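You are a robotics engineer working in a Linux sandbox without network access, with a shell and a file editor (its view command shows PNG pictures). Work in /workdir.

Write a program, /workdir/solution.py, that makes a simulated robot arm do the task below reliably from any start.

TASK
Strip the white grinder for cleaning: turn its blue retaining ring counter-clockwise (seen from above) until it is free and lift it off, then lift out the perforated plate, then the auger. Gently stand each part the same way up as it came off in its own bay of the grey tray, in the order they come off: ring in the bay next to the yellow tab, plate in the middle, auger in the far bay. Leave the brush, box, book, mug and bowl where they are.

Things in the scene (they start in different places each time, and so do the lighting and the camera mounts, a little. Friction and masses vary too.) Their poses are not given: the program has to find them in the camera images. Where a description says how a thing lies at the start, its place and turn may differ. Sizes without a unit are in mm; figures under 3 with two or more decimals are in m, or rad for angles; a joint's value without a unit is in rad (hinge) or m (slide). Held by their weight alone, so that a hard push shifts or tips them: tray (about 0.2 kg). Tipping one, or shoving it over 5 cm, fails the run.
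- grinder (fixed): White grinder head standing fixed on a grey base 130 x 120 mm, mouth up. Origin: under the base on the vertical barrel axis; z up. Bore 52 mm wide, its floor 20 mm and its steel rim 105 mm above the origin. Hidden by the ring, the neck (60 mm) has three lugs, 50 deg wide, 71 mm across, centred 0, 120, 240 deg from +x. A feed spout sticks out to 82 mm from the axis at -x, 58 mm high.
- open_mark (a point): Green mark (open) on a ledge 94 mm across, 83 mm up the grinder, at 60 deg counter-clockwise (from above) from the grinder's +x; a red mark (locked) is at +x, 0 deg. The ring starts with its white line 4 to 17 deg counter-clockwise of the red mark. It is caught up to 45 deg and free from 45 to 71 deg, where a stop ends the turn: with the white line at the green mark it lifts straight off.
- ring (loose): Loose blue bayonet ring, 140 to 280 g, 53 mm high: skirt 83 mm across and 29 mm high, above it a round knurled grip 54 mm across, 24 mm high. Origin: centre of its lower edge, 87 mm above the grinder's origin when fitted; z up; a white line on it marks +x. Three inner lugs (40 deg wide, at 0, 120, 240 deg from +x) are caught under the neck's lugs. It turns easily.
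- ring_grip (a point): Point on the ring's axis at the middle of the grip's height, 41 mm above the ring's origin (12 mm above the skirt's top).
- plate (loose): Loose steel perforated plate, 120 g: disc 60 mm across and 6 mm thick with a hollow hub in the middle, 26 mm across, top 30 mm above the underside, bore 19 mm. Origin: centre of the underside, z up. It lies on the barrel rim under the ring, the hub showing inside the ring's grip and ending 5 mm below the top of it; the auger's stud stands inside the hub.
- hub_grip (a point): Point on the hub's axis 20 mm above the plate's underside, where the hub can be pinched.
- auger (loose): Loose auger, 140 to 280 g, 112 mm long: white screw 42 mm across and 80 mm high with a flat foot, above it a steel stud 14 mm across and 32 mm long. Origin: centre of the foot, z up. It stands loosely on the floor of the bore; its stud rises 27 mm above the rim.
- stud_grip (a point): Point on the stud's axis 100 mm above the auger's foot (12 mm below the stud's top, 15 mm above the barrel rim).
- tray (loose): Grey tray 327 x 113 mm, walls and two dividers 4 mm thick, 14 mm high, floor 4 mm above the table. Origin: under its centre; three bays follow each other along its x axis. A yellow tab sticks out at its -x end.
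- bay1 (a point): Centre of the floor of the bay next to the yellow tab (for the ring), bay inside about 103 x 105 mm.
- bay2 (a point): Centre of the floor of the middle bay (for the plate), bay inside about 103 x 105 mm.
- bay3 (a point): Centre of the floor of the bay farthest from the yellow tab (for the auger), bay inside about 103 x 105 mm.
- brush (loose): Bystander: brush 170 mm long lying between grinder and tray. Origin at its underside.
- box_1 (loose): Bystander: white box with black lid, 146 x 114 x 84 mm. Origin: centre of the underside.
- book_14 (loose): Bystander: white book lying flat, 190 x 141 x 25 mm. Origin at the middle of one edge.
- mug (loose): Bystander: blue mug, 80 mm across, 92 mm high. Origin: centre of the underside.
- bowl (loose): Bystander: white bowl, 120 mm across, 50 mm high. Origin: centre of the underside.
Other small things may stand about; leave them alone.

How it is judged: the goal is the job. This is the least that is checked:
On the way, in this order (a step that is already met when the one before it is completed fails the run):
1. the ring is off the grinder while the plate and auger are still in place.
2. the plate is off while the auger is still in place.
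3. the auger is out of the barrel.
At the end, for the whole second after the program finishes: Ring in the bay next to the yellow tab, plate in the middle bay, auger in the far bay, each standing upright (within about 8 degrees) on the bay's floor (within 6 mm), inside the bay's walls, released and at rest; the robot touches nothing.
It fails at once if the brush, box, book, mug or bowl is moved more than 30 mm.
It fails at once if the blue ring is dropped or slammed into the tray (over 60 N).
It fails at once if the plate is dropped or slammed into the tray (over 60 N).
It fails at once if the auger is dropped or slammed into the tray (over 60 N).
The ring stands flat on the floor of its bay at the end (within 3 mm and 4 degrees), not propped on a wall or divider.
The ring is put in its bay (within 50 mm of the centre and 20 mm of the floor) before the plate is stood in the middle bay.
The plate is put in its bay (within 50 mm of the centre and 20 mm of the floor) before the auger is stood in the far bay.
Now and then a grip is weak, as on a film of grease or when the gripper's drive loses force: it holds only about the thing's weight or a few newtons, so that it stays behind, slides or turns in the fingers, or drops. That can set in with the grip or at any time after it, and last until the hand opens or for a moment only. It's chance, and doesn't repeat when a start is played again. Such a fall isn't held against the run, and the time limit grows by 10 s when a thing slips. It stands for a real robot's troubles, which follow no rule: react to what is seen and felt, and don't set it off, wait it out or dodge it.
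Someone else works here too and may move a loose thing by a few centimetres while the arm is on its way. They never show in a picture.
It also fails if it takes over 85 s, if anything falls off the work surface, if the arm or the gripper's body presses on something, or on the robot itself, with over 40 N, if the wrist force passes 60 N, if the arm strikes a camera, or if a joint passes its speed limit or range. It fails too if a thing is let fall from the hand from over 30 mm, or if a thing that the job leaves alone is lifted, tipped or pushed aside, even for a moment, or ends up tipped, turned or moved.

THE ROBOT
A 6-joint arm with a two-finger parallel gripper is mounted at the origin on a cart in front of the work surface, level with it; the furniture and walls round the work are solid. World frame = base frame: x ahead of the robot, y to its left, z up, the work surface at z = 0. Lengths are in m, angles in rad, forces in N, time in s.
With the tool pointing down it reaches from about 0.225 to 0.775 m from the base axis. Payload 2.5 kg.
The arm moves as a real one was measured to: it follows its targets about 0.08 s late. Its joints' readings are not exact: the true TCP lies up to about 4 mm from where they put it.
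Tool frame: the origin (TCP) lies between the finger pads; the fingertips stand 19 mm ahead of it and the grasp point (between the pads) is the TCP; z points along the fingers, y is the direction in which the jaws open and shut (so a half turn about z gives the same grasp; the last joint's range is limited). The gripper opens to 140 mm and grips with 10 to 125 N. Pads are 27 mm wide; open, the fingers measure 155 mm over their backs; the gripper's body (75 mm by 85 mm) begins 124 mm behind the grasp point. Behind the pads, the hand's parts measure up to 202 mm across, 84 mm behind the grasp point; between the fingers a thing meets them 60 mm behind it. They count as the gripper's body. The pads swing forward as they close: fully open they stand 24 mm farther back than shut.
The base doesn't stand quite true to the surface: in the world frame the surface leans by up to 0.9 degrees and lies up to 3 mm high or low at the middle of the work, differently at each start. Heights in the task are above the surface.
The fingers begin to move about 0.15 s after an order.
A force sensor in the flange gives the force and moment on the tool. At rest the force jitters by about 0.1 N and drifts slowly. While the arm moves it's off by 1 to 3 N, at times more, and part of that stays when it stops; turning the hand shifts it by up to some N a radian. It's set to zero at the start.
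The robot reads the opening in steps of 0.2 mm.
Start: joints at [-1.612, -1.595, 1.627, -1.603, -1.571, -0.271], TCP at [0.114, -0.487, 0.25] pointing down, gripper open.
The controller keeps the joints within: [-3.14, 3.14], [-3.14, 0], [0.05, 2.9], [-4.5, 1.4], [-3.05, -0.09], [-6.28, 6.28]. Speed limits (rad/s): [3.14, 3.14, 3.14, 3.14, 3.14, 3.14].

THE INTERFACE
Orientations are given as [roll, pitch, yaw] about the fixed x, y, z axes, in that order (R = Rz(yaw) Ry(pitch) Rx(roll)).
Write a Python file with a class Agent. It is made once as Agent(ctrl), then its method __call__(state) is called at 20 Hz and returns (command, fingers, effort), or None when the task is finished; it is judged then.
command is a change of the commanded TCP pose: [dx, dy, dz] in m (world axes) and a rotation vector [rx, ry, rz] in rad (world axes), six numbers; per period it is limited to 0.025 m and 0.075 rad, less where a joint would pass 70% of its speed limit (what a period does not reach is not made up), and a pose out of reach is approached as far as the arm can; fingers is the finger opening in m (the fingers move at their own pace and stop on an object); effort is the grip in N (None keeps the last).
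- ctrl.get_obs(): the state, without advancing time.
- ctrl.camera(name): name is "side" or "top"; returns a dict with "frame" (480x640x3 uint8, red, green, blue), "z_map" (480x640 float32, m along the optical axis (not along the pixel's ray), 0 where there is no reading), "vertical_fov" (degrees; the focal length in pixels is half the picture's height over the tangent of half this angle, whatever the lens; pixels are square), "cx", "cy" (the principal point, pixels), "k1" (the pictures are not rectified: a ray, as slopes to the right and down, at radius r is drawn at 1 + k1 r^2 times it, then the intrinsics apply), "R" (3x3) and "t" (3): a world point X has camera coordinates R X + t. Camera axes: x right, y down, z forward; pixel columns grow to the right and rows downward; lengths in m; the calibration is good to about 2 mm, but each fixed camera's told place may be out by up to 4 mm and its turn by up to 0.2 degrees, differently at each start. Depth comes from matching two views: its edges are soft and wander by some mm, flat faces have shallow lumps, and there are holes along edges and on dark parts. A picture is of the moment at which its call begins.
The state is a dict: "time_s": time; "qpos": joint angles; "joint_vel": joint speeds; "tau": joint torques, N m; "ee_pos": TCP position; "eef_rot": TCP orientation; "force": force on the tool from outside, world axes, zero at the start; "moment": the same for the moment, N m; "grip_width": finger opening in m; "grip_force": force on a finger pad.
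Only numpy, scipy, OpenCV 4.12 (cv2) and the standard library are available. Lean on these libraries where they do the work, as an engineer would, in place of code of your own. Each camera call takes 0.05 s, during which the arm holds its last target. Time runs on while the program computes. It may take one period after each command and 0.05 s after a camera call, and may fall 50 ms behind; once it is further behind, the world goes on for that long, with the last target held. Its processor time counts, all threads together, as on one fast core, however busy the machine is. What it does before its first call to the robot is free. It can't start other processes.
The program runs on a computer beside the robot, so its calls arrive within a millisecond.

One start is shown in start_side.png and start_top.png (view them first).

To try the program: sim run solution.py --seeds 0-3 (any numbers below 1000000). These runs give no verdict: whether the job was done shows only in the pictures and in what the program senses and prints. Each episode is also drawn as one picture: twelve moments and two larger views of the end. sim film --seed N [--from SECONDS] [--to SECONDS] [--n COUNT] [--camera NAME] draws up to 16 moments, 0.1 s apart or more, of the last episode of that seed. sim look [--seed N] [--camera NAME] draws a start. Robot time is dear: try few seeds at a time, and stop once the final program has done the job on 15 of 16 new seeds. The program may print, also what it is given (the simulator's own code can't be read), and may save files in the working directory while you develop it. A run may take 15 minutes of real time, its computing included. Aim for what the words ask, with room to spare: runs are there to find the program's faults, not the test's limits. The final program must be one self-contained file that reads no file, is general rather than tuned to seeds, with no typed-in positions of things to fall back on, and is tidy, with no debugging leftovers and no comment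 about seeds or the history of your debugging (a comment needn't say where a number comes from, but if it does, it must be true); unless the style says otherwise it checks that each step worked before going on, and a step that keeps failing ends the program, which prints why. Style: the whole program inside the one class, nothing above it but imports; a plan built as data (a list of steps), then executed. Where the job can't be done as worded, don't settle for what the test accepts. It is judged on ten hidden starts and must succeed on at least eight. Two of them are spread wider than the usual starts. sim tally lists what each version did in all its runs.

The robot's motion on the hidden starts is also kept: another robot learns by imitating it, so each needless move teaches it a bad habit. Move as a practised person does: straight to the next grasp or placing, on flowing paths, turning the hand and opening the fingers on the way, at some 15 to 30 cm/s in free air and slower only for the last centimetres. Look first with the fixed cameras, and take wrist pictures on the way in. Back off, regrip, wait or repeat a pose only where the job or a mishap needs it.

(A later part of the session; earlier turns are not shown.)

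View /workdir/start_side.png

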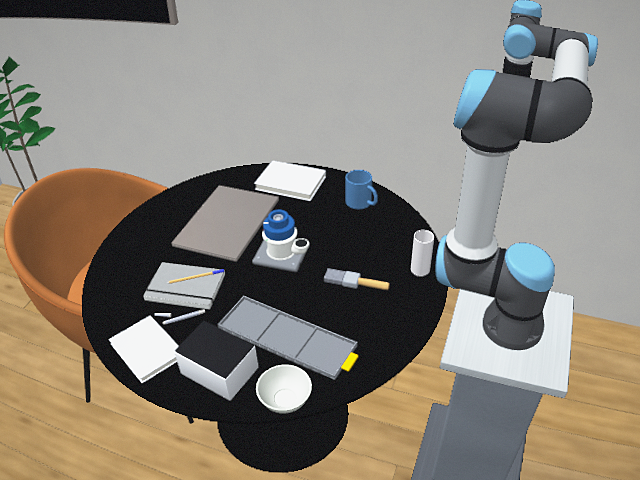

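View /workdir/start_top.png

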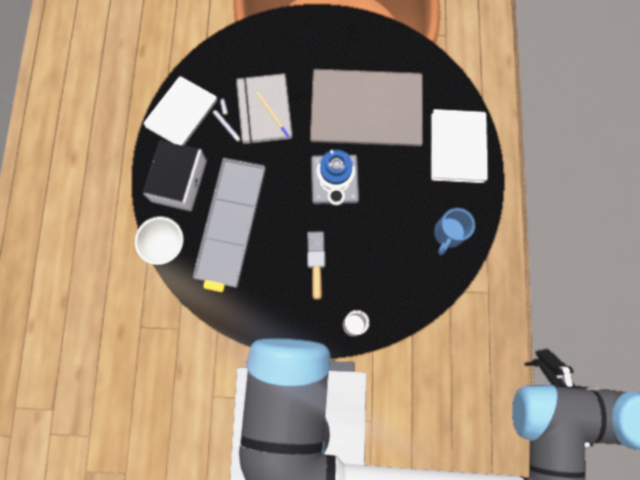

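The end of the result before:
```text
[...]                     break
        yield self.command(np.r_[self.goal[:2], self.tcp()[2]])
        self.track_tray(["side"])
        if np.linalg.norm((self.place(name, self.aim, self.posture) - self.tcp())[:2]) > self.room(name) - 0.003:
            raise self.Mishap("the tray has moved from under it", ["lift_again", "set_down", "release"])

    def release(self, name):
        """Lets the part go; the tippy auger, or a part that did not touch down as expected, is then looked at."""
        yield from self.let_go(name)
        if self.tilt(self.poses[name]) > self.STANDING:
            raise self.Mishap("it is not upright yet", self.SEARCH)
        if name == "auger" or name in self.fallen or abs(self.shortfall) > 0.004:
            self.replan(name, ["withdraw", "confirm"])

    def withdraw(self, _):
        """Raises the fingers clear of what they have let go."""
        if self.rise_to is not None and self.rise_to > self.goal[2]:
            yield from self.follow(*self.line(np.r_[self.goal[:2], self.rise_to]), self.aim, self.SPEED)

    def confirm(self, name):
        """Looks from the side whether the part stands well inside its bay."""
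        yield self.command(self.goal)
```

```bash
cd /workdir && cat -n solution.py | sed -n 1,420p
```

```bash
cd /workdir && cat -n solution.py | sed -n 420,830p; sim tally
```

```text
     1	import cv2
     2	import numpy as np
     3	from scipy.optimize import minimize
     4	from scipy.spatial.transform import Rotation
     5	
     6	
     7	class Agent:
     8	    """Strips the grinder and stands its ring, plate and auger in the tray.
     9	
    10	    The plan is a list of (step, part). A step yields one command a period and raises
    11	    Mishap when its check fails; the steps of a remedy are then spliced into the plan.
    12	    All geometry is in the table frame: the world frame levelled to the work surface.
    13	    The pose of a thing is its origin followed by a rotation vector.
    14	    """
    15	
    16	    class Mishap(Exception):
    17	        """A step did not work. remedy replaces the part's remaining steps; None repeats the step."""
    18	
    19	        def __init__(self, why, remedy=None):
    20	            super().__init__(why)
    21	            self.remedy = remedy
    22	
    23	    # shape: body and handle as cylinders (radius, from, to); pinch: TCP above the origin;
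    24	    # seat: height when fitted; clear: height it must be lifted over; bay: place along the tray;
    25	    # lying: tilt at rest on its side; holds: where to take it then, as (height on its axis, width).
    26	    PARTS = {
    27	        "ring": dict(shape=[(0.0415, 0.0, 0.029), (0.027, 0.029, 0.053)],
    28	                     pinch=0.052, seat=0.087, clear=0.135, bay=-1,
    29	                     lying=np.radians(121), holds=[(0.032, 0.083)]),
    30	        "plate": dict(shape=[(0.030, 0.0, 0.006), (0.013, 0.006, 0.030)],
    31	                      pinch=0.031, seat=0.105, clear=0.132, bay=0,
    32	                      lying=np.radians(125), holds=[(0.010, 0.060)]),
    33	        "auger": dict(shape=[(0.021, 0.0, 0.080), (0.007, 0.080, 0.112)],
    34	                      pinch=0.110, seat=0.020, clear=0.105, bay=1,
    35	                      lying=np.radians(90), holds=[(0.062, 0.042), (0.045, 0.042), (0.106, 0.014)]),
    36	    }
    37	    RING_BORE = [(0.020, 0.025), (0.020, 0.053)]                    # its ends as (radius, height)
    38	    FULL_TURN = np.radians(71)                                      # from locked to the stop
    39	    STANDING, INVERTED = np.radians([40, 148])                      # tilts that bound lying
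    40	    TRAY = np.array([[x, y, z] for x in (-0.1635, 0.1635) for y in (-0.0565, 0.0565) for z in (0.0, 0.014)])
    41	    BAY_PITCH, BAY_HALF, BAY_FLOOR, TAB_OFFSET = 0.1077, 0.0515, 0.004, 0.175
    42	
    43	    UP = np.array([0.0, 0.0, 1.0])
    44	    FINGERTIP, PAD_HALF, WRIST = 0.019, 0.0135, 0.34                # ahead of, beside and behind the TCP
    45	    PERIOD, SPEED, ACCEL, SPIN = 0.05, 0.28, 0.8, 1.0
    46	    LIGHT_GRIP, FIRM_GRIP, TIGHT_GRIP = 10.0, 28.0, 60.0
    47	    TRIES, HOPELESS = 5, 300.0                                      # failures of a step; cost of a grasp
    48	
    49	    FETCH = ["reach", "grip", "unlock", "carry", "set_down", "release"]
    50	    REGRIP = ["let_go"] + FETCH[1:]
    51	    RETURN = ["let_go"] + FETCH
    52	    SEARCH = ["stand_aside", "find"] + FETCH
    53	    RECOVER = ["let_go"] + SEARCH
    54	
    55	    def __init__(self, ctrl):
    56	        self.ctrl = ctrl
    57	        self.plan = ([("survey", "scene")]
    58	                     + [(step, name) for name in self.PARTS for step in self.FETCH
    59	                        if step != "unlock" or name == "ring"]
    60	                     + [("withdraw", "auger"), ("confirm", "auger")])
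    61	        self.origin, self.level = np.zeros(3), Rotation.identity()  # the table frame in the world
    62	        self.mounts = {}                    # camera poses in the table frame
    63	        self.poses = {}                     # where each part rests when it is not held
    64	        self.fallen, self.tried = set(), set()
    65	        self.locked = True
    66	        self.jaw_lines = []                 # (jaw direction, TCP) while the ring turns
    67	        self.fingers, self.effort = 0.14, self.LIGHT_GRIP
    68	        self.speed = 0.0
    69	        self.rise_to = None                 # the hand must go straight up to this height first
    70	        self.program = self.execute()
    71	
    72	    def __call__(self, state):
    73	        self.state = state
    74	        return next(self.program, None)
    75	
    76	    def execute(self):
    77	        failures = []
    78	        while self.plan:
    79	            step, name = self.plan.pop(0)
    80	            try:
    81	                yield from getattr(self, step)(name) or ()
    82	            except self.Mishap as mishap:
    83	                print(f"{self.state['time_s']:.1f} s, {step} {name}: {mishap}")
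    84	                failures.append((step, name))
    85	                if failures.count((step, name)) >= self.TRIES:
    86	                    print(f"Giving up: {step} {name} failed {self.TRIES} times, last because {mishap}.")
    87	                    return
    88	                if mishap.remedy is None:
    89	                    self.plan.insert(0, (step, name))
    90	                else:
    91	                    self.replan(name, mishap.remedy)
    92	        print("The ring, the plate and the auger stand in their bays.")
    93	
    94	    def replan(self, name, steps):
    95	        """Replaces what is left of the plan for this part."""
    96	        self.plan = [(step, name) for step in steps] + [item for item in self.plan if item[1] != name]
    97	
    98	    # --------------------------------------------------------------- the steps
    99	
   100	    def survey(self, _):
   101	        """Levels the frame to the table and finds the grinder and the tray."""
   102	        raw = {cam: self.ctrl.camera(cam) for cam in ("top", "side")}
   103	        planes = {cam: self.table_plane(view) for cam, view in raw.items()}
   104	        # The table's stated height is surer than a camera's measure of it.
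   105	        height = np.clip(0.15 * (planes["top"][1][2] + planes["side"][1][2]), -0.003, 0.003)
   106	        for cam, (level, centre) in planes.items():
   107	            origin = np.r_[centre[:2], height] - level.apply(centre * [1, 1, 0])
   108	            self.mounts[cam] = (raw[cam]["R"] @ level.as_matrix(), raw[cam]["R"] @ origin + raw[cam]["t"])
   109	            if cam == "top":
   110	                self.level, self.origin = level, origin
   111	        top, side = self.first_views = [self.mounted(cam, view) for cam, view in raw.items()]
   112	
   113	        points, colour = self.cloud(top)
   114	        red, green, blue = colour.T
   115	        ring = self.densest(points[(blue - red > 45) & (abs(points[:, 2] - 0.128) < 0.022)], "ring")
   116	        tab = self.densest(points[(np.minimum(red, green) - blue > 70) & (green > 0.9 * red)
   117	                                  & (abs(points[:, 2]) < 0.03)], "yellow tab")
   118	        rings = [np.r_[ring[:2], self.PARTS["ring"]["seat"], 0, 0, 0]]
   119	        trays = [np.r_[tab[:2] + self.TAB_OFFSET * np.array([np.cos(yaw), np.sin(yaw)]), 0, 0, 0, yaw]
   120	                 for yaw in np.radians(np.arange(-180, 180, 3))]
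   121	        seen = {}
   122	        for name, guesses, span, free in (("ring", rings, 0.02, (0, 1)), ("tray", trays, 0.005, (0, 1, 5))):
   123	            above, fit = self.match([top], name, guesses, span, free)
   124	            if fit < 0.4:
   125	                raise self.Mishap(f"the {name} cannot be made out")
   126	            aslant, fit = self.match([side], name, [above], 0.02, free)
   127	            if fit < 0.4:
   128	                aslant = above
   129	            # The side camera is weak along its line of sight, which is roughly y.
   130	            seen[name] = dict(top=above, side=aslant, both=above + (aslant - above) * [0.5, 0.25, 0, 0, 0, 0])
   131	        self.axis, self.tray = seen["ring"]["both"][:2], seen["tray"]["both"]
   132	        for cam, (R, t) in self.mounts.items():     # make both cameras agree on the tray
   133	            self.mounts[cam] = (R, t + R @ (seen["tray"][cam] - self.tray)[:3])
   134	        self.poses = {name: self.seat(name) for name in self.PARTS}
   135	        sight = self.axis - side["eye"][:2]
   136	        self.side_on = np.arctan2(sight[1], sight[0])   # hand yaw at which no finger hides the part
   137	        self.goal, self.aim = self.tcp(), self.attitude()
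   138	
   139	    def reach(self, name):
   140	        """Brings the open fingers down round the part."""
   141	        again = name in self.tried
   142	        self.tried.add(name)
   143	        if name in self.fallen:
   144	            self.grasp = min(self.grasps(name), key=lambda grasp: grasp["cost"])
   145	            if self.grasp["cost"] > self.HOPELESS:
   146	                raise self.Mishap("it lies where the hand cannot get at it", ["find"] + self.FETCH)
   147	            entry = max(self.top_of(name), self.headroom(self.grasp["goal"])) + self.FINGERTIP + 0.020
   148	        else:
   149	            width = 2 * self.PARTS[name]["shape"][1][0]
   150	            aim = self.downward(self.side_on - 0.75 * self.FULL_TURN) if self.locked else self.upright(0.5)
   151	            self.grasp = dict(goal=self.seat(name)[:3] + self.PARTS[name]["pinch"] * self.UP, aim=aim,
   152	                              width=width, opening=width + (0.034 if self.locked else 0.026))
   153	            entry = self.top_of(name) + self.FINGERTIP + 0.010
   154	        goal, aim, opening = (self.grasp[key] for key in ("goal", "aim", "opening"))
   155	
   156	        if again and np.linalg.norm((goal - self.goal)[:2]) < 0.008 and (aim * self.aim.inv()).magnitude() < 0.6:
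   157	            path, share = self.line(goal)
   158	        else:
   159	            path, share = self.arc(goal, entry)
   160	        limit = self.creeping(path) if again else np.maximum(4.0 * np.linalg.norm(path - goal, axis=1), 0.04)
   161	        rest = self.state["force"][2]
   162	        for command in self.follow(path, share, aim, limit):
   163	            yield command
   164	            if self.rise_to is None or self.goal[2] >= self.rise_to:
   165	                self.fingers, self.rise_to = opening, None
   166	            if np.linalg.norm(self.goal - goal) < 0.06 and np.linalg.norm((self.tcp() - self.goal)[:2]) > 0.02:
   167	                self.goal, self.aim, self.speed, self.rise_to = self.tcp(), self.attitude(), 0.0, entry
   168	                raise self.Mishap("the arm fell behind its path")
   169	            if self.state["force"][2] - rest > 8 and np.linalg.norm((self.goal - goal)[:2]) < 0.01:
   170	                self.speed = 0.0
   171	                yield self.command(self.tcp() + 0.003 * self.UP)
   172	                if self.goal[2] - goal[2] > 0.012:
   173	                    raise self.Mishap("the fingers landed on something", self.SEARCH)
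   174	                break
   175	
   176	    def grip(self, name):
   177	        """Closes lightly, gives way until the part is centred, then holds firmly."""
   178	        self.fingers, self.effort = 0.0, self.LIGHT_GRIP
   179	        yield self.command(self.goal)
   180	        if self.state["grip_width"] > self.grasp["width"] + 0.024:      # the fingers' delay leaves time to look
   181	            self.track_tray(["top", "side"])
   182	        yield self.command(self.goal)
   183	        self.zero, self.weak = self.state, False
   184	        firm = self.FIRM_GRIP if self.tilt(self.poses[name]) < self.STANDING else self.TIGHT_GRIP
   185	        for _ in range(40):
   186	            push, gap = self.push(), self.state["grip_width"] - self.grasp["width"]
   187	            if self.empty():
   188	                raise self.Mishap("the fingers closed on nothing", self.RECOVER)
   189	            if gap < 0.004 and self.state["grip_force"] > 0 and abs(push[1]) < 5:
   190	                if self.effort == firm:
   191	                    self.note_hold(name)
   192	                    return
   193	                self.effort = firm
   194	            step = self.give_way(push)
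   195	            if abs(push[1]) > 6:    # one finger is there first, and the hand is off by half the gap
   196	                step += self.aim.apply([0, np.sign(push[1]) * np.clip(0.12 * gap, 0, 0.001), 0])
   197	            yield self.command(self.goal + step)
   198	        raise self.Mishap("the fingers did not settle on it", self.RECOVER)
   199	
   200	    def unlock(self, name):
   201	        """Turns the ring until its stop is felt, following its axis by feel."""
   202	        if not self.locked:
   203	            return
   204	        start, turned, rate, radius = self.aim, 0.0, 0.0, 0.0
   205	        while self.wrench()[1][2] < 0.2 + 0.015 * np.linalg.norm(self.push()[:2]):
   206	            self.check_held(name)
   207	            if self.weak or turned > self.FULL_TURN + 0.15:
   208	                raise self.Mishap("the grip is too weak to turn it to the stop", self.REGRIP)
   209	            self.jaw_lines.append((self.attitude().apply([0, 1, 0])[:2], self.tcp()[:2]))
   210	            rate = min(rate + 3.0 * self.PERIOD, 0.8)
   211	            turned += rate * self.PERIOD
   212	            # A hand that is off the axis has to circle it; the side push tells the radius.
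   213	            push = self.push()
   214	            radius = np.clip(radius + 0.002 * push[1] * rate * self.PERIOD, -0.012, 0.012)
   215	            step = self.give_way(push) + self.aim.apply([0, radius * rate * self.PERIOD, 0])
   216	            yield self.command(self.goal + step, Rotation.from_rotvec(turned * self.UP) * start)
   217	        self.locked = False
   218	        eased = self.downward(self.attitude().as_euler("xyz")[2] - 0.06)    # so as not to scrape the stop
   219	        yield self.command(self.goal, Rotation.concatenate([self.aim, eased]).mean())
   220	        yield self.command(self.goal, eased)
   221	
   222	        # The axis lay midway between the pads throughout, which corrects the cameras.
   223	        jaws, places = np.reshape(self.jaw_lines, (-1, 2, 2)).transpose(1, 0, 2)
   224	        misses = (jaws * (places - self.axis)).sum(1)
   225	        error = np.r_[np.linalg.solve(jaws.T @ jaws + 0.05 * np.eye(2), jaws.T @ misses), 0]
   226	        self.origin, self.goal = self.origin + self.level.apply(error), self.goal - error
   227	        self.jaw_lines = [(jaw, place - error[:2]) for jaw, place in self.jaw_lines]
   228	        self.note_hold(name)
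   229	
   230	    def carry(self, name):
   231	        """Lifts the part clear and brings it, turned as it is to rest, to just above its bay."""
   232	        start, pose = self.goal, self.poses[name]
   233	        if name in self.fallen:
   234	            _, aim, self.posture = min(self.placings(name), key=lambda placing: placing[0])
   235	        else:
   236	            aim, self.posture = self.upright(0.5), np.zeros(3)
   237	        goal = self.place(name, aim, self.posture) + 0.040 * self.UP
   238	        entry = goal[2] + 0.005
   239	        if name in self.fallen:
   240	            swing = self.PARTS[name]["shape"][0][0] * (self.tilt(pose) > self.STANDING)
   241	            entry = max(entry, self.headroom(goal) + np.linalg.norm(self.offset) + swing + 0.015)
   242	            self.rise_to = max(entry, start[2] + 0.03)
   243	        else:
   244	            self.rise_to = start[2] + self.PARTS[name]["clear"] - pose[2] + 0.008
   245	        path, share = self.arc(goal, entry)
   246	        for command in self.follow(path, share, aim, 0.06 + 3.0 * np.linalg.norm(path - start, axis=1), 0.10):
   247	            yield command
   248	            self.check_held(name)
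   249	            if np.linalg.norm((self.goal - start)[:2]) < 0.001 and self.goal[2] < self.rise_to:
   250	                if self.weak:
   251	                    raise self.Mishap("the grip is too weak to lift it", ["put_back"] + self.RETURN)
   252	                if self.zero["force"][2] - self.state["force"][2] > 18:
   253	                    self.locked = name == "ring" and name not in self.fallen
   254	                    raise self.Mishap("it is caught", ["put_back"] + self.REGRIP)
   255	            elif self.weak:
   256	                self.effort = self.TIGHT_GRIP
   257	
   258	    def set_down(self, name):
   259	        """Lowers the part until the floor of its bay is felt."""
   260	        self.track_tray(["side"])
   261	        self.poses[name] = self.resting(name, self.posture, self.bay(name))
   262	        goal = self.place(name, self.aim, self.posture)
   263	        rest, sideways = self.state["force"][2], np.zeros(2)
   264	        while self.state["force"][2] - rest < 5:
   265	            miss, height = (goal - self.goal)[:2], self.goal[2] - goal[2]
   266	            if self.empty() or height < -0.025:
   267	                raise self.Mishap("it was lost over its bay", ["let_go", "withdraw", "confirm"])
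   268	            sideways += np.clip(np.clip(5.0 * miss, -0.1, 0.1) - sideways, -0.04, 0.04)
   269	            sink = np.interp(height, [0.003, 0.008, 0.020, 0.040], [0.015, 0.028, 0.032, 0.10])
   270	            if np.linalg.norm(miss) > 0.004:    # stay above the walls until over the bay
   271	                sink = np.clip(5.0 * (height - 0.025), 0.0, sink)
   272	            yield self.command(self.goal + self.PERIOD * np.r_[sideways, -sink])
   273	        self.speed, self.shortfall = 0.0, self.tcp()[2] - goal[2]
   274	        if name in self.fallen:     # it sits a little askew; held lightly, it pivots onto the floor
   275	            self.effort = self.LIGHT_GRIP
   276	            for tick in range(12):
   277	                yield self.command(self.goal - 0.0005 * self.UP * (tick > 1))
   278	                if tick > 1 and self.state["force"][2] - rest > 12:
   279	                    break
   280	        yield self.command(np.r_[self.goal[:2], self.tcp()[2]])
   281	        self.track_tray(["side"])
   282	        if np.linalg.norm((self.place(name, self.aim, self.posture) - self.tcp())[:2]) > self.room(name) - 0.003:
   283	            raise self.Mishap("the tray has moved from under it", ["lift_again", "set_down", "release"])
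   284	
   285	    def release(self, name):
   286	        """Lets the part go; the tippy auger, or a part that did not touch down as expected, is then looked at."""
   287	        yield from self.let_go(name)
   288	        if self.tilt(self.poses[name]) > self.STANDING:
   289	            raise self.Mishap("it is not upright yet", self.SEARCH)
   290	        if name == "auger" or name in self.fallen or abs(self.shortfall) > 0.004:
   291	            self.replan(name, ["withdraw", "confirm"])
   292	
   293	    def withdraw(self, _):
   294	        """Raises the fingers clear of what they have let go."""
   295	        if self.rise_to is not None and self.rise_to > self.goal[2]:
   296	            yield from self.follow(*self.line(np.r_[self.goal[:2], self.rise_to]), self.aim, self.SPEED)
   297	
   298	    def confirm(self, name):
   299	        """Looks from the side whether the part stands well inside its bay."""
   300	        yield self.command(self.goal)
   301	        view = self.look("side")
   302	        if name == "auger":
   303	            stands = self.auger_stands(view)
   304	        else:
   305	            pose, fit = self.match([view], name, [np.r_[self.bay(name), 0, 0, 0]], 0.03, (0, 1))
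   306	            stands = fit > 0.45 and self.in_bay(name, pose, 0.006)
   307	        if not stands:
   308	            raise self.Mishap("it is not seen standing in its bay", self.SEARCH)
   309	
   310	    # ------------------------------------------------------------ the remedies
   311	
   312	    def let_go(self, name):
   313	        """Comes to rest and opens the fingers."""
   314	        self.fingers = self.grasp["opening"]
   315	        yield from self.halt()
   316	        for _ in range(20):
   317	            yield self.command(self.goal)
   318	            if self.state["grip_width"] > self.grasp["width"] + 0.006:
   319	                self.rise_to = self.top_of(name) + self.FINGERTIP + 0.012
   320	                return
   321	        raise self.Mishap("the fingers did not open")
   322	
   323	    def put_back(self, name):
   324	        """Lowers the part to where it was gripped."""
   325	        yield from self.halt()
   326	        path, share = self.line(self.grasp["goal"])
   327	        for command in self.follow(path, share, self.aim, self.creeping(path)):
   328	            yield command
   329	            self.check_held(name)
   330	            if self.state["force"][2] - self.zero["force"][2] > 8:
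   331	                self.speed = 0.0
   332	                yield self.command(self.tcp())
   333	                return
   334	
   335	    def lift_again(self, _):
   336	        self.effort = self.TIGHT_GRIP
   337	        yield from self.follow(*self.line(self.goal + 0.035 * self.UP), self.aim, self.SPEED)
   338	
   339	    def stand_aside(self, _):
   340	        """Swings the arm to the right of the work, out of both cameras' way."""
   341	        spots = np.array([self.axis, self.bay("ring")[:2], self.goal[:2]])
   342	        bearing = max(np.arctan2(spots[:, 1], spots[:, 0]).min() - 0.55, -1.3)
   343	        lookout = np.array([0.42 * np.cos(bearing), 0.42 * np.sin(bearing), 0.25])
   344	        self.rise_to = max(self.goal[2], 0.17)
   345	        yield from self.follow(*self.arc(lookout, lookout[2]), self.upright(np.pi), self.SPEED)
   346	        yield self.command(self.goal)
   347	        self.rise_to = None
   348	
   349	    def find(self, name):
   350	        """Looks for the part and for what lies round it."""
   351	        views = self.track_tray(["top", "side"])
   352	        if name == "auger" and self.auger_stands(views[1]):
   353	            pose = np.r_[self.bay(name), 0, 0, 0]
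   354	        else:
   355	            pose = self.locate(views, name)
   356	        if pose is None or np.linalg.norm((pose - self.seat(name))[:3]) < 0.006:
   357	            self.poses[name] = self.seat(name)      # the one place where it does not show
   358	            self.fallen.discard(name)
   359	            return
   360	        self.poses[name] = pose
   361	        self.fallen.add(name)
   362	        if self.in_bay(name, pose, 0.002):
   363	            self.replan(name, [])
   364	        else:
   365	            self.obstacles = self.clutter(views[0], name)
   366	
   367	    # ----------------------------------------------------- grasps and placings
   368	
   369	    def seat(self, name):
   370	        return np.r_[self.axis, self.PARTS[name]["seat"], 0, 0, 0]
   371	
   372	    def top_of(self, name):
   373	        return self.placed(np.vstack(self.solid(name)), self.poses[name])[:, 2].max()
   374	
   375	    def bay(self, name):
   376	        return self.placed(np.array([self.PARTS[name]["bay"] * self.BAY_PITCH, 0, self.BAY_FLOOR]), self.tray)
   377	
   378	    def room(self, name):
   379	        return self.BAY_HALF - self.PARTS[name]["shape"][0][0]
   380	
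   381	    def in_bay(self, name, pose, margin):
   382	        miss = Rotation.from_rotvec(self.tray[3:]).inv().apply(pose[:3] - self.bay(name))
   383	        return abs(miss[:2]).max() < self.room(name) - margin and miss[2] < 0.012 and self.tilt(pose) < 0.3
   384	
   385	    def resting(self, name, posture, spot):
   386	        """The pose of the part, turned by the rotation vector posture, at rest on spot."""
   387	        shape, axis = self.PARTS[name]["shape"], Rotation.from_rotvec(posture).apply(self.UP)
   388	        lowest = min(end * axis[2] - radius * np.linalg.norm(axis[:2]) for radius, *ends in shape for end in ends)
   389	        return np.r_[spot - np.r_[axis[:2] * shape[1][2] / 2, lowest], posture]
   390	
   391	    def note_hold(self, name):
   392	        """Notes where the part's origin is in the tool frame."""
   393	        self.grasp["goal"] = self.goal
   394	        self.offset = self.aim.inv().apply(self.poses[name][:3] - self.goal) * [1, 0, 1]
   395	
   396	    def place(self, name, aim, posture):
   397	        """Where the TCP is when the held part, or else the fingers, rest on the floor of its bay."""
   398	        return self.above(self.resting(name, posture, self.bay(name))[:3] - aim.apply(self.offset), aim, self.BAY_FLOOR)
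   399	
   400	    def above(self, goal, aim, floor):
   401	        """goal, raised if need be to keep the corners of the pads above floor."""
   402	        drop = abs(aim.as_matrix()[2]) @ [self.PAD_HALF, 0, self.FINGERTIP]
   403	        return np.r_[goal[:2], max(goal[2], floor + drop)]
   404	
   405	    def downward(self, yaw, lean=(0, 0, 0)):
   406	        """The tool pointing down at this yaw and then leant, or the half turn from it that is nearer."""
   407	        options = [Rotation.from_rotvec(lean) * Rotation.from_euler("xyz", [np.pi, 0, yaw + half])
   408	                   for half in (0, np.pi)]
   409	        return min(options, key=lambda option: (option * self.aim.inv()).magnitude())
   410	
   411	    @staticmethod
   412	    def leaning(angle, heading):
   413	        """The rotation vector that leans the vertical by angle towards heading."""
   414	        return angle * np.array([-np.sin(heading), np.cos(heading), 0])
   415	
   416	    def upright(self, leeway):
   417	        """The tool pointing down at its present yaw, unless that is over leeway from side-on."""
   418	        yaw = self.aim.as_euler("xyz")[2]
   419	        askew = (self.side_on - yaw + np.pi / 2) % np.pi - np.pi / 2
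   420	        return self.downward(self.side_on if abs(askew) > leeway else yaw)
```

```text
   420	        return self.downward(self.side_on if abs(askew) > leeway else yaw)
   421	
   422	    def grasps(self, name):
   423	        """Ways to take hold of a fallen part."""
   424	        part, pose = self.PARTS[name], self.poses[name]
   425	        axis, tilt = Rotation.from_rotvec(pose[3:]).apply(self.UP), self.tilt(pose)
   426	        heading = np.arctan2(axis[1], axis[0])
   427	        body, handle = (2 * radius for radius, _, _ in part["shape"])
   428	        compass = np.radians(np.arange(0, 360, 15))
   429	        # Each way: distance up the part's axis, width there, the hand's yaw, its lean and where to.
   430	        if tilt < self.STANDING:
   431	            ways = [(part["pinch"], handle, yaw, tilt, heading) for yaw in compass[:12]]
   432	        elif tilt < self.INVERTED:
   433	            ways = [(along, width, heading, np.clip(tilt - slant, 0, 1.05), heading)
   434	                    for along, width in part["holds"] for slant in (0.9, 1.06, np.pi)]
   435	        else:
   436	            ways = [(0.010, body, yaw, (np.pi - part["lying"]) / 2, yaw) for yaw in compass]
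   437	        floor = max(self.placed(np.vstack(self.solid(name)), pose)[:, 2].min() - 0.006, 0)
   438	        for along, width, yaw, lean, towards in ways:
   439	            aim = self.downward(yaw, self.leaning(lean, towards))
   440	            goal = self.above(pose[:3] + along * axis, aim, floor + 0.005)
   441	            # Held too far across its axis, it cannot be stood up in one go, only laid in its bay.
   442	            relay, opening = -aim.apply(self.UP) @ axis < np.cos(1.25), width + 0.022
   443	            yield dict(goal=goal, aim=aim, width=width, opening=opening, relay=relay,
   444	                       cost=self.awkwardness(goal, aim, opening) + 20 * relay)
   445	
   446	    def placings(self, name):
   447	        """Ways to put a fallen part in its bay, upright or else on its side, as (cost, aim, posture)."""
   448	        pose, opening, lying = self.poses[name], self.grasp["opening"], self.PARTS[name]["lying"]
   449	        axis = Rotation.from_rotvec(pose[3:]).apply(self.UP)
   450	        flat = (-self.aim.apply(self.UP) if self.tilt(pose) > self.INVERTED else axis) * [1, 1, 0]
   451	        heading = np.arctan2(flat[1], flat[0])
   452	        wanted = Rotation.from_rotvec(self.leaning(lying * self.grasp["relay"], heading)).apply(self.UP)
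   453	        righting = Rotation.align_vectors([wanted], [axis])[0]
   454	        for yaw in np.radians(np.arange(-180, 180, 15)):
   455	            aim = Rotation.from_rotvec(yaw * self.UP) * righting * self.aim
   456	            posture = self.leaning(lying * self.grasp["relay"], heading + yaw)
   457	            goal = self.place(name, aim, posture)
   458	            cost = self.awkwardness(goal, aim, opening)
   459	            if self.grasp["relay"]:     # it should lie well for the next grasp
   460	                next_aim = self.downward(heading + yaw, self.leaning(lying - 1.06, heading + yaw))
   461	                cost += self.awkwardness(goal, next_aim, opening)
   462	            yield cost, aim, posture
   463	
   464	    def awkwardness(self, goal, aim, opening):
   465	        """A cost for the hand at this pose: what it would brush, how far it stretches and turns."""
   466	        points = aim.inv().apply(self.obstacles - goal)
   467	        cost = (aim * self.aim.inv()).magnitude()
   468	        fingers = (self.PAD_HALF, opening / 2 + 0.014, -0.060, self.FINGERTIP)
   469	        knuckles = (0.022, 0.065 + opening / 4, -0.124, -0.050)
   470	        body = (0.045, 0.045, -self.WRIST, -0.124)
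   471	        for half_x, half_y, back, front in (fingers, knuckles, body):
   472	            outside = (abs(points - [0, 0, (back + front) / 2]) - [half_x, half_y, (front - back) / 2]).max(1)
   473	            cost += np.clip(1 - outside / 0.005, 0, 3).sum()
   474	        pointing = aim.apply(self.UP)
   475	        wrist = goal - self.WRIST * pointing
   476	        stretch = np.linalg.norm(wrist[:2])
   477	        # The forearm ends 0.1 short of the wrist, and below it as the tool points outwards.
   478	        outwards = np.arctan2(pointing[:2] @ wrist[:2] / stretch, -pointing[2])
   479	        out, up = stretch - 0.1 * np.cos(outwards), wrist[2] - 0.1 * np.sin(outwards)
   480	        # The hand comes in about as far above this pose as the shoulder is above the table.
   481	        return cost + 10000 * max(np.hypot(out, up) - 0.78, 0) + 1000 * max(0.23 - out, 0) + 300 * max(0.19 - up, 0)
   482	
   483	    def headroom(self, goal):
   484	        """Height of the tallest thing near the way from the hand to goal."""
   485	        way = np.linspace(self.goal[:2], goal[:2], 30)
   486	        points = np.vstack([self.obstacles, np.r_[self.axis, self.PARTS["ring"]["clear"]]])
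   487	        return points[np.linalg.norm(points[:, None, :2] - way, axis=2).min(1) < 0.08, 2].max(initial=0.014)
   488	
   489	    # ------------------------------------------------------------------ moving
   490	
   491	    def command(self, goal, aim=None):
   492	        """Moves the commanded pose (self.goal, self.aim) on by one period."""
   493	        aim = self.aim if aim is None else aim
   494	        self.stride = goal - self.goal
   495	        change = self.level.apply([self.stride, (aim * self.aim.inv()).as_rotvec()])
   496	        self.goal, self.aim = np.array(goal), aim
   497	        return change.ravel(), self.fingers, self.effort
   498	
   499	    def halt(self):
   500	        """Brakes along the present heading."""
   501	        braking = 3 * self.ACCEL * self.PERIOD
   502	        while self.speed > braking:
   503	            yield self.command(self.goal + self.stride * (1 - braking / self.speed))
   504	            self.speed -= braking
   505	        self.speed = 0.0
   506	
   507	    def line(self, goal):
   508	        """A straight path, and for each point the share of the hand's turn that is done."""
   509	        return np.linspace(self.goal, goal, 30), np.linspace(0, 1, 30)
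   510	
   511	    def arc(self, goal, entry):
   512	        """Like line, but straight up to self.rise_to, over in a curve and straight down from height entry."""
   513	        start, last = self.goal, np.r_[goal[:2], entry]
   514	        if self.rise_to is None:
   515	            first, second, third = start, start + (last - start) * [0.4, 0.4, 0], last + 0.08 * self.UP
   516	        else:
   517	            bend = np.clip(0.3 * np.linalg.norm((goal - start)[:2]), 0.015, 0.04)
   518	            first = np.r_[start[:2], max(self.rise_to, start[2])]
   519	            second = np.r_[start[:2], max(first[2] + bend, entry)]
   520	            third = np.r_[goal[:2], max(entry + bend, first[2])]
   521	        u = np.linspace(0, 1, 200)[:, None]
   522	        curve = (1 - u) ** 3 * first + 3 * u * (1 - u) * ((1 - u) * second + u * third) + u ** 3 * last
   523	        path = np.vstack([start, curve, goal])
   524	        along = np.r_[0, np.cumsum(np.linalg.norm(np.diff(path, axis=0), axis=1))]
   525	        even = np.linspace(0, along[-1], int(along[-1] / 0.002) + 3)
   526	        share = np.interp(even, along[[1, -2]], [0, 1])
   527	        return np.column_stack([np.interp(even, along, column) for column in path.T]), share ** 2 * (3 - 2 * share)
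   528	
   529	    @staticmethod
   530	    def creeping(path):
   531	        """Speed limits for a path whose last 2 cm may end in a touch."""
   532	        return np.maximum(4.0 * (np.linalg.norm(path - path[-1], axis=1) - 0.015), 0.027)
   533	
   534	    def follow(self, path, share, aim, limit, end_speed=0.0):
   535	        """Runs along an evenly spaced path as fast as limit and the bends allow, turning the hand to aim."""
   536	        spacing = max(np.linalg.norm(np.diff(path, axis=0), axis=1).max(), 1e-6)
   537	        start, turn = self.aim, (aim * self.aim.inv()).as_rotvec()
   538	        bend = np.linalg.norm(np.gradient(np.gradient(path, axis=0), axis=0), axis=1) / spacing ** 2
   539	        twist = np.linalg.norm(turn) * np.gradient(share) / spacing
   540	        limit = np.minimum(np.minimum(limit, self.SPEED), self.SPIN / (twist + 1e-9))
   541	        square = np.minimum(limit ** 2, 1.5 * self.ACCEL / (bend + 1e-9))
   542	        square[[0, -1]] = self.speed ** 2, end_speed ** 2
   543	        gain = 2 * self.ACCEL * spacing * np.arange(len(path))
   544	        square = np.minimum(np.minimum.accumulate(square - gain) + gain,
   545	                            np.minimum.accumulate((square + gain)[::-1])[::-1] - gain)
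   546	        speed = np.sqrt(np.maximum(square, 0))
   547	        times = np.r_[0, np.cumsum(2 * spacing / (speed[1:] + speed[:-1]))]
   548	        for time in np.linspace(0, times[-1], int(np.ceil(times[-1] / self.PERIOD)) + 1)[1:]:
   549	            *goal, done, self.speed = (np.interp(time, times, column) for column in (*path.T, share, speed))
   550	            yield self.command(goal, Rotation.from_rotvec(done * turn) * start)
   551	
   552	    # ----------------------------------------------------------------- feeling
   553	
   554	    def tcp(self):
   555	        return self.level.inv().apply(self.state["ee_pos"] - self.origin)
   556	
   557	    def attitude(self):
   558	        return self.level.inv() * Rotation.from_euler("xyz", self.state["eef_rot"])
   559	
   560	    def wrench(self):
   561	        """Force and moment on the tool since the grip began, in tool axes."""
   562	        to_tool = Rotation.from_euler("xyz", self.state["eef_rot"]).inv()
   563	        return to_tool.apply([self.state[key] - self.zero[key] for key in ("force", "moment")])
   564	
   565	    def push(self):
   566	        """Force on the fingers; its sideways part is taken from the moment, which drifts less."""
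   567	        force, moment = self.wrench()
   568	        return np.array([moment[1] / self.WRIST, -moment[0] / self.WRIST, force[2]])
   569	
   570	    def give_way(self, push):
   571	        return self.aim.apply(np.clip(push * [3e-5, 3e-5, 1.2e-5], -0.0006, 0.0006))
   572	
   573	    def empty(self):
   574	        """Whether the fingers are further shut than squeezing the part explains."""
   575	        return self.state["grip_width"] < self.grasp["width"] - max(0.008, 0.2 * self.grasp["width"])
   576	
   577	    def check_held(self, name):
   578	        """Notes a grip that feels weak, and raises Mishap if the part is out of the fingers."""
   579	        self.weak = self.weak or self.state["grip_force"] < 0.78 * self.effort
   580	        if not self.empty():
   581	            return
   582	        if name not in self.fallen and np.linalg.norm((self.tcp() - self.grasp["goal"])[:2]) < 0.004:
   583	            raise self.Mishap("it stayed behind", self.RETURN)
   584	        raise self.Mishap("it fell from the fingers", self.RECOVER)
   585	
   586	    # ------------------------------------------------------------------ seeing
   587	
   588	    def track_tray(self, cameras):
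   589	        """Finds the tray again, with both cameras if one is unsure; returns the views."""
   590	        views = [self.look(cam) for cam in cameras]
   591	        turns = [self.tray + [0, 0, 0, 0, 0, yaw] for yaw in np.radians(np.arange(-15, 16, 3))]
   592	        tray, fit = self.match(views, "tray", turns, 0.06, (0, 1, 5))
   593	        shift = np.linalg.norm(self.placed(self.TRAY, tray) - self.placed(self.TRAY, self.tray), axis=1).mean()
   594	        if shift > 0.003 and fit < 0.5 and len(views) == 1:
   595	            return self.track_tray(["top", "side"])
   596	        if shift > 0.003 and fit > 0.25:
   597	            self.tray = tray
   598	        return views
   599	
   600	    def auger_stands(self, view):
   601	        """Whether the depth shows something in the auger's bay at the height of its upper turns."""
   602	        points = self.cloud(view)[0] - self.bay("auger")
   603	        return np.sum((np.linalg.norm(points[:, :2], axis=1) < 0.035) & (abs(points[:, 2] - 0.075) < 0.015)) >= 4
   604	
   605	    def locate(self, views, name):
   606	        """The pose of a fallen part, sought on the table and then on the grinder; None if unseen."""
   607	        views = [dict(view, mask=self.changed(view, first, name)) for view, first in zip(views, self.first_views)]
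   608	        kinds = [[np.zeros(3)], [self.leaning(self.PARTS[name]["lying"], heading)
   609	                                 for heading in np.radians(np.arange(0, 360, 15))]]
   610	        if name != "auger":
   611	            kinds.append([np.array([np.pi, 0, 0])])
   612	        table = ((self.axis + self.bay(name)[:2]) / 2, 0.32, [self.BAY_FLOOR])
   613	        searches = [(*table, False, 0.52), (self.axis, 0.05, [0.087, 0.10, 0.115], False, 0.52)]
   614	        if name == "plate":     # on its side, the steel can be darker than the tray
   615	            searches[:1] = [(*table, False, 0.6), (*table, True, 0.52)]
   616	        for centre, span, floors, any_shade, least in searches:
   617	            guesses = [[self.resting(name, posture, np.r_[centre, floor]) for posture in kind for floor in floors]
   618	                       for kind in kinds]
   619	            pose, fit = max((self.match(views, name, kind, span, (0, 1, 2, 3, 4), 2, any_shade) for kind in guesses),
   620	                            key=lambda result: result[1])
   621	            if fit > least:
   622	                return pose
   623	        return None
   624	
   625	    def clutter(self, view, name):
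   626	        """Points that fill everything on the table but this part."""
   627	        points, colour = self.cloud(view)
   628	        over_tray = (abs(Rotation.from_rotvec(self.tray[3:]).inv().apply(points - self.tray[:3]))[:, :2]
   629	                     < self.TRAY[:, :2].max(0) + 0.005).all(1)
   630	        # Depth misses low things, but anything bright on the dark table stands on it.
   631	        bright = (colour.max(1) > 100) & ~over_tray & (points[:, 2] > -0.02)
   632	        points[bright, 2] = np.maximum(points[bright, 2], 0.018)
   633	        keep = (bright | (points[:, 2] > 0.03)) & (points[:, 2] < 0.16)
   634	        for radius, *ends in self.PARTS[name]["shape"]:
   635	            spine = self.placed(np.linspace(*ends, 12)[:, None] * self.UP, self.poses[name])
   636	            keep &= np.linalg.norm(points[:, None, :2] - spine[:, :2], axis=2).min(1) > radius + 0.007
   637	        half_x, half_y, height = self.TRAY.max(0) - [0.002, 0.002, 0]
   638	        walls = ([[x, y, height] for x in np.linspace(-half_x, half_x, 66) for y in (-half_y, half_y)]
   639	                 + [[x, y, height] for x in np.linspace(-half_x, half_x, 4) for y in np.linspace(-half_y, half_y, 22)])
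   640	        tops = np.vstack([points[keep], self.placed(np.array(walls), self.tray)]
   641	                         + [self.placed(np.vstack(self.solid(other)), self.poses[other])
   642	                            for other in self.PARTS if other != name])
   643	        columns = np.vstack([tops - depth * self.UP for depth in np.arange(0, 0.15, 0.012)])
   644	        return columns[columns[:, 2] > 0.002]
   645	
   646	    @staticmethod
   647	    def changed(view, first, name):
   648	        """1 where the part may be: near pixels of its colour that differ from the first view, exposure aside."""
   649	        now, then = (cv2.GaussianBlur(np.float32(v["frame"]), (0, 0), 1.0) for v in (view, first))
   650	        gain = np.median(now[::8, ::8] / (then[::8, ::8] + 1e-3))
   651	        mask = cv2.dilate(np.float32(abs(now - gain * then).max(2) > 14), np.ones((9, 9)))
   652	        if name != "ring":
   653	            mask *= cv2.erode(np.float32(now[..., 2] - now[..., 0] < 50), np.ones((5, 5)))
   654	        if name == "auger":
   655	            mask *= cv2.dilate(np.float32(now.min(2) > 190), np.ones((9, 9)))
   656	        return mask
   657	
   658	    def look(self, cam):
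   659	        return self.mounted(cam, self.ctrl.camera(cam))
   660	
   661	    def mounted(self, cam, view):
   662	        R, t = self.mounts[cam]
   663	        return dict(view, R=R, t=t, eye=-R.T @ t)
   664	
   665	    @staticmethod
   666	    def focal(view):
   667	        return view["frame"].shape[0] / 2 / np.tan(np.radians(view["vertical_fov"]) / 2)
   668	
   669	    @staticmethod
   670	    def placed(points, pose):
   671	        return Rotation.from_rotvec(pose[3:]).apply(points) + pose[:3]
   672	
   673	    @staticmethod
   674	    def tilt(pose):
   675	        return np.arccos(np.clip(Rotation.from_rotvec(pose[3:]).as_matrix()[2, 2], -1, 1))
   676	
   677	    def project(self, view, points):
   678	        local = np.float32(points) @ np.float32(view["R"].T) + np.float32(view["t"])
   679	        x, y = local[..., 0] / local[..., 2], local[..., 1] / local[..., 2]
   680	        scale = float(self.focal(view)) * (1 + float(view["k1"]) * (x * x + y * y))
   681	        return np.stack([x * scale + float(view["cx"]), y * scale + float(view["cy"])], -1)
   682	
   683	    def cloud(self, view):
   684	        """Points and colours of every other pixel that has a depth and lies ahead of the cart."""
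   685	        rows, columns = 2 * np.array(np.nonzero(view["z_map"][::2, ::2]))
   686	        focal = self.focal(view)
   687	        lens = np.array([[focal, 0, view["cx"]], [0, focal, view["cy"]], [0, 0, 1]])
   688	        rays = cv2.undistortPoints(np.float32(np.c_[columns, rows])[:, None], lens,
   689	                                   np.array([view["k1"], 0, 0, 0]))[:, 0]
   690	        local = np.c_[rays, np.ones(len(rays))] * view["z_map"][rows, columns, None]
   691	        points = (local - view["t"]) @ view["R"]
   692	        ahead = (points[:, 0] > 0.2) & (np.linalg.norm(points[:, :2], axis=1) < 1.0)
   693	        return points[ahead], np.float32(view["frame"][rows, columns][ahead])
   694	
   695	    def table_plane(self, view):
   696	        """The lean of the bare, dark table as this camera sees it, and a point on it."""
   697	        points, colour = self.cloud(dict(view, frame=cv2.dilate(view["frame"], np.ones((7, 7)))))
   698	        low, shade = abs(points[:, 2]) < 0.02, colour.mean(1)
   699	        if low.sum() < 500:
   700	            raise self.Mishap("the table is not in view")
   701	        points = near = points[low & (shade < np.median(shade[low]) + 15)]
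   702	        for _ in range(3):
   703	            centre = near.mean(0)
   704	            slope = np.linalg.lstsq((near - centre)[:, :2], (near - centre)[:, 2], rcond=None)[0]
   705	            near = points[abs((points - centre) @ np.r_[slope, -1]) < 0.008]
   706	        return Rotation.from_rotvec([slope[1], -slope[0], 0]), centre
   707	
   708	    def densest(self, points, what):
   709	        """The middle of the thickest cluster among the points."""
   710	        if len(points) < 6:
   711	            raise self.Mishap(f"the {what} is not in view")
   712	        close = np.linalg.norm(points[:, None] - points, axis=2) < 0.05
   713	        return points[close[close.sum(1).argmax()]].mean(0)
   714	
   715	    def edges(self, view, name):
   716	        """Gradient of what sets the thing off from its background, about 1 long on a clear edge."""
   717	        red, green, blue = cv2.split(np.float32(view["frame"]))
   718	        grey = np.minimum(np.minimum(red, green), blue)
   719	        if name == "ring":
   720	            image = np.maximum(blue - red, 0) / 12
   721	        elif name == "tray":
   722	            image = cv2.log(grey + 25) / 0.12
   723	        elif name == "plate":
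   724	            image = grey / 4
   725	        else:
   726	            image = (grey / 255) ** 3 / 0.03
   727	        image = cv2.GaussianBlur(image, (0, 0), 2.0 if name == "auger" else 1.0)
   728	        dx, dy = (cv2.Sobel(image, -1, *order, scale=1 / 8) for order in ((1, 0), (0, 1)))
   729	        size = cv2.sqrt(cv2.dilate(dx * dx + dy * dy, np.ones((3, 3))) + 1)
   730	        scale = view.get("mask", 1) / size
   731	        return cv2.merge([dx * scale, dy * scale])
   732	
   733	    @staticmethod
   734	    def cylinder(radius, *heights):
   735	        angles = np.linspace(0, 2 * np.pi, 24, endpoint=False)
   736	        return np.vstack([np.c_[radius * np.cos(angles), radius * np.sin(angles), np.full(24, z)] for z in heights])
   737	
   738	    def solid(self, name):
   739	        """The thing as convex pieces, each a set of corner points."""
   740	        if name == "tray":
   741	            return [self.TRAY]
   742	        body, handle = self.PARTS[name]["shape"]
   743	        if name == "auger":     # blurred, the screw shows an edge between its core and its flights
   744	            body = (0.7 * body[0], *body[1:])
   745	        return [self.cylinder(*body), self.cylinder(*handle)]
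   746	
   747	    def outline(self, view, pieces, pose, hole=False):
   748	        """Points on the silhouette of convex pieces, with their normals in the picture into the thing.
   749	
   750	        With hole, the pieces are the two ends of a bore and the outline is of what is seen through it.
   751	        """
   752	        pixels = [self.project(view, self.placed(corners, pose)) for corners in pieces]
   753	        orders = [cv2.convexHull(piece, returnPoints=False)[:, 0] for piece in pixels]
   754	        outline = []
   755	        for k, corners in enumerate(pieces):
   756	            order = np.r_[orders[k], orders[k][0]]
   757	            sides = np.diff(pixels[k][order], axis=0)
   758	            lengths = np.linalg.norm(sides, axis=1)
   759	            along = np.r_[0, np.cumsum(lengths)]
   760	            at = np.arange(0.5, along[-1], max(2.0, along[-1] / 60))
   761	            side = np.searchsorted(along, at) - 1
   762	            points = np.column_stack([np.interp(at, along, column) for column in corners[order].T])
   763	            rows = np.c_[points, sides[side, ::-1] * ([1, -1] if hole else [-1, 1]) / lengths[side, None]]
   764	            if len(pieces) == 2:
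   765	                other = pixels[1 - k][orders[1 - k]]
   766	                rows = rows[[(cv2.pointPolygonTest(other, tuple(pixel), False) > 0) == hole
   767	                             for pixel in self.project(view, self.placed(points, pose)).tolist()]]
   768	            outline.append(rows)
   769	        return np.vstack(outline)
   770	
   771	    def match(self, views, name, guesses, span, free, shortlist=1, any_shade=False):
   772	        """Fits the thing's silhouette to the views; returns its pose and the fit (1 at best).
   773	
   774	        Each guess is tried on a grid of places within span. The best are refined in the free
   775	        ones of x, y, z and the turns about the thing's own axes, keeping near the guessed
   776	        tilt and resting height. With any_shade the thing may be darker than its background.
   777	        """
   778	        solid, fields = self.solid(name), [self.edges(view, name) for view in views]
   779	        corners = np.vstack(solid)
   780	        middle = corners.mean(0)
   781	        units = np.diag([0.002, 0.002, 0.002, 0.08, 0.08, 0.015])[list(free)]
   782	        simplex = np.vstack([np.zeros(len(free)), np.eye(len(free))])
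   783	        steps = np.arange(-span, span + 1e-6, 0.005)
   784	        grid = np.float32(np.stack(np.meshgrid(steps, steps, 0), -1).reshape(-1, 3))
   785	
   786	        def outlines_at(pose):
   787	            outlines = [self.outline(view, solid, pose) for view in views]
   788	            if name == "ring" and 2 in free:    # its bore tells which way up it is
   789	                bore = [self.cylinder(*end) for end in self.RING_BORE]
   790	                outlines = [np.vstack([outline, self.outline(view, bore, pose, hole=True)])
   791	                            for view, outline in zip(views, outlines)]
   792	            return outlines
   793	
   794	        def fit(outlines, pose, shifts):
   795	            total = 0
   796	            for view, field, outline in zip(views, fields, outlines):
   797	                points, normals = outline[:, :3], outline[:, 3:]
   798	                pixels = self.project(view, np.float32(self.placed(points, pose)) + shifts[:, None])
   799	                found = cv2.remap(field, pixels, None, cv2.INTER_LINEAR)
   800	                across = found[..., 0] * np.float32(normals[:, 0]) + found[..., 1] * np.float32(normals[:, 1])
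   801	                total = total + (abs(across) if any_shade else across).mean(1)
   802	            return total / len(views)
   803	
   804	        def nudged(pose, x):
   805	            change = x @ units
   806	            turn = Rotation.from_rotvec(pose[3:]) * Rotation.from_rotvec(change[3:])
   807	            return np.r_[self.placed(middle, pose) + change[:3] - turn.apply(middle), turn.as_rotvec()]
   808	
   809	        def misfit(x, pose, outlines, guess):
   810	            trial = nudged(pose, x)
   811	            cost = -fit(outlines, trial, np.zeros((1, 3)))[0]
   812	            if 2 in free:
   813	                gap = self.placed(corners, trial)[:, 2].min() - self.placed(corners, guess)[:, 2].min()
   814	                cost += 0.15 * abs(self.tilt(trial) - self.tilt(guess)) + 2 * abs(gap) + 20 * max(-gap - 0.004, 0)
   815	            return cost
   816	
   817	        fits = np.array([fit(outlines_at(guess), guess, grid) for guess in guesses])
   818	        results = []
   819	        for k in np.argsort(-fits.max(1))[:shortlist]:
   820	            pose = guesses[k] + np.r_[grid[fits[k].argmax()], 0, 0, 0]
   821	            for _ in range(3 if 2 in free else 1):
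   822	                best = minimize(misfit, simplex[0], (pose, outlines_at(pose), guesses[k]), "Nelder-Mead",
   823	                                options=dict(initial_simplex=simplex, xatol=0.1, fatol=0.002))
   824	                pose = nudged(pose, best.x)
   825	            results.append((pose, -best.fun))
   826	        return max(results, key=lambda result: result[1])
version 1, cap.py: 8 runs, on seeds 0-7; peak wrist force 0 N, highest fall 0 mm, largest shift of a thing to be left alone 0 mm
version 2, exp1.py: 1 runs, on seeds 0; peak wrist force 23 N, highest fall 0 mm, largest shift of a thing to be left alone 0 mm
version 3, dev.py: 7 runs, on seeds 0-2,20-23; peak wrist force 23 N, highest fall 0 mm, largest shift of a thing to be left alone 0 mm
version 4, drop.py: 4 runs, on seeds 10-13; peak wrist force 18 N, highest fall 112 mm, largest shift of a thing to be left alone 51 mm
version 5, drop.py: 3 runs, on seeds 11-13; peak wrist force 20 N, highest fall 109 mm, largest shift of a thing to be left alone 20 mm
version 6, drop.py: 6 runs, on seeds 11,13,30-31; peak wrist force 30 N, highest fall 85 mm, largest shift of a thing to be left alone 65 mm
version 7, drop.py: 7 runs, on seeds 13,40-41; peak wrist force 66 N, highest fall 108 mm, largest shift of a thing to be left alone 451 mm
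The program as it stands hasn't run.
```

```bash
cd /workdir && sed -i 's/- 0.015), 0.027)/- 0.015), 0.020)/' solution.py && grep -n "0.015), 0.020)" solution.py && md5sum solution.py && sim run solution.py --seeds 100-103
```

```text
532:        return np.maximum(4.0 * (np.linalg.norm(path - path[-1], axis=1) - 0.015), 0.020)
5623638bf39fb75ef678f68c42bb9e01  solution.py
seed 100: ran (25.47 s, 0.07 s of it while the program computed)
  peaks (forces smoothed over 0.04 s; joint_speed as a share of its limit): {'wrist_N': 11.79, 'joint_speed': 0.34}
  printed:
    The ring, the plate and the auger stand in their bays.
seed 101: ran (24.46 s, 0.06 s of it while the program computed)
  peaks (forces smoothed over 0.04 s; joint_speed as a share of its limit): {'wrist_N': 18.12, 'joint_speed': 0.37}
  printed:
    The ring, the plate and the auger stand in their bays.
seed 102: ran (24.67 s, 0.07 s of it while the program computed)
  peaks (forces smoothed over 0.04 s; joint_speed as a share of its limit): {'wrist_N': 10.31, 'joint_speed': 0.37}; upsets: ['tray was moved 26 mm at 7.1 s']
  printed:
    The ring, the plate and the auger stand in their bays.
seed 103: ran (21.12 s, 0.07 s of it while the program computed)
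  peaks (forces smoothed over 0.04 s; joint_speed as a share of its limit): {'wrist_N': 20.38, 'joint_speed': 0.4}; upsets: ['tray was moved 18 mm at 2.7 s']
  printed:
    The ring, the plate and the auger stand in their bays.
seed 100 drawn, picture: /workdir/pics/film_40_100.png
seed 101 drawn, picture: /workdir/pics/film_40_101.png
seed 102 drawn, picture: /workdir/pics/film_40_102.png
seed 103 drawn, picture: /workdir/pics/film_40_103.png
4 run
```

View /workdir/pics/film_40_100.png

```bash
cd /workdir && python3 -c "
import cv2
for s in range(100,104):
    print(cv2.imread(f'pics/film_40_{s}.png').shape)"
```

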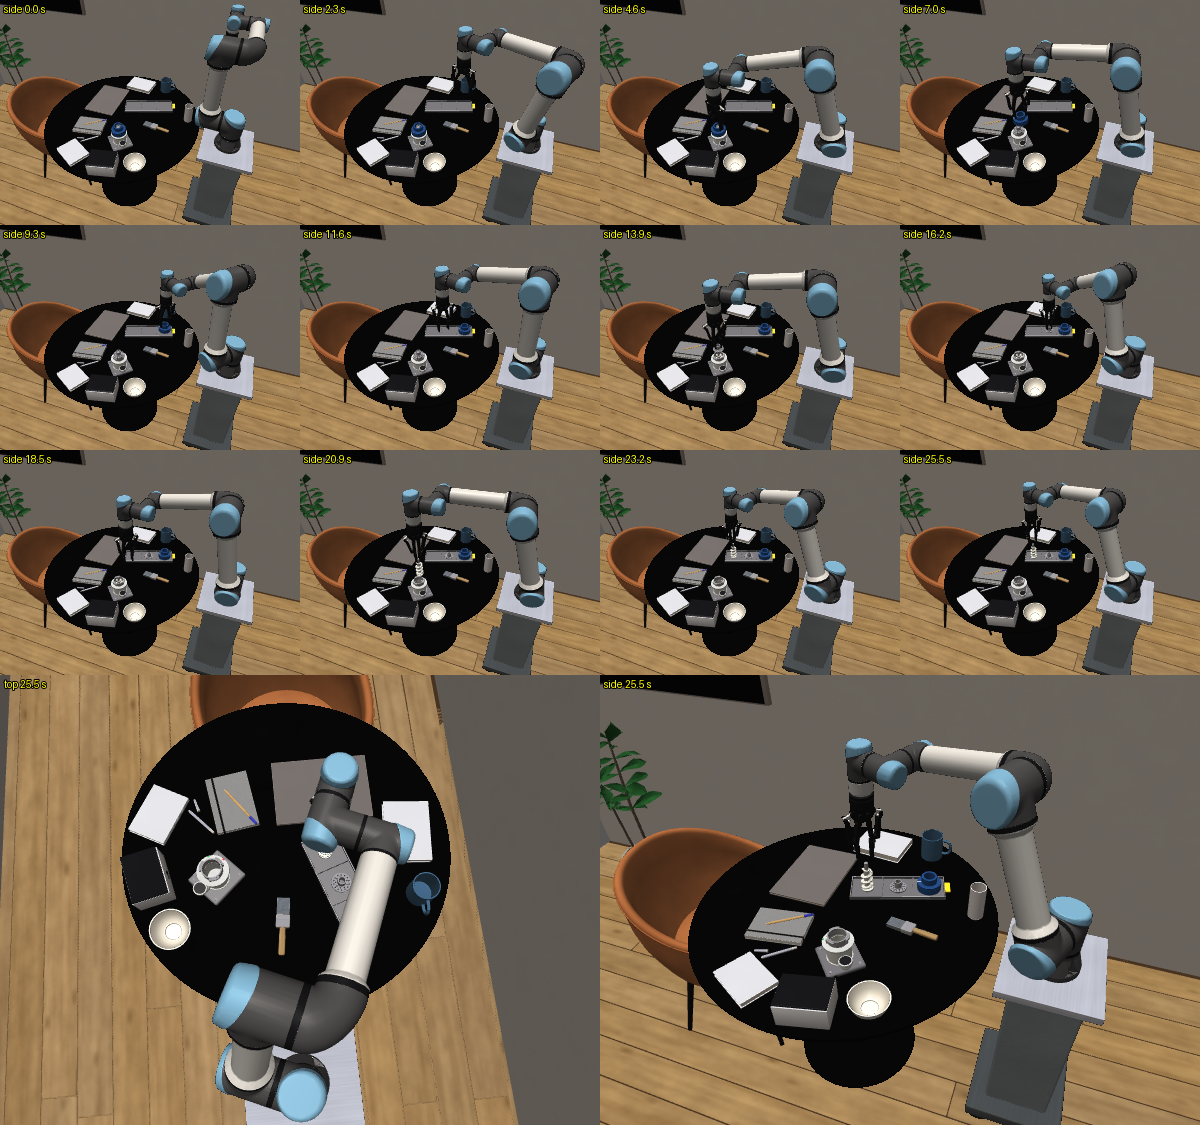

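```text
(1125, 1200, 3)
(1125, 1200, 3)
(1125, 1200, 3)
(1125, 1200, 3)
```

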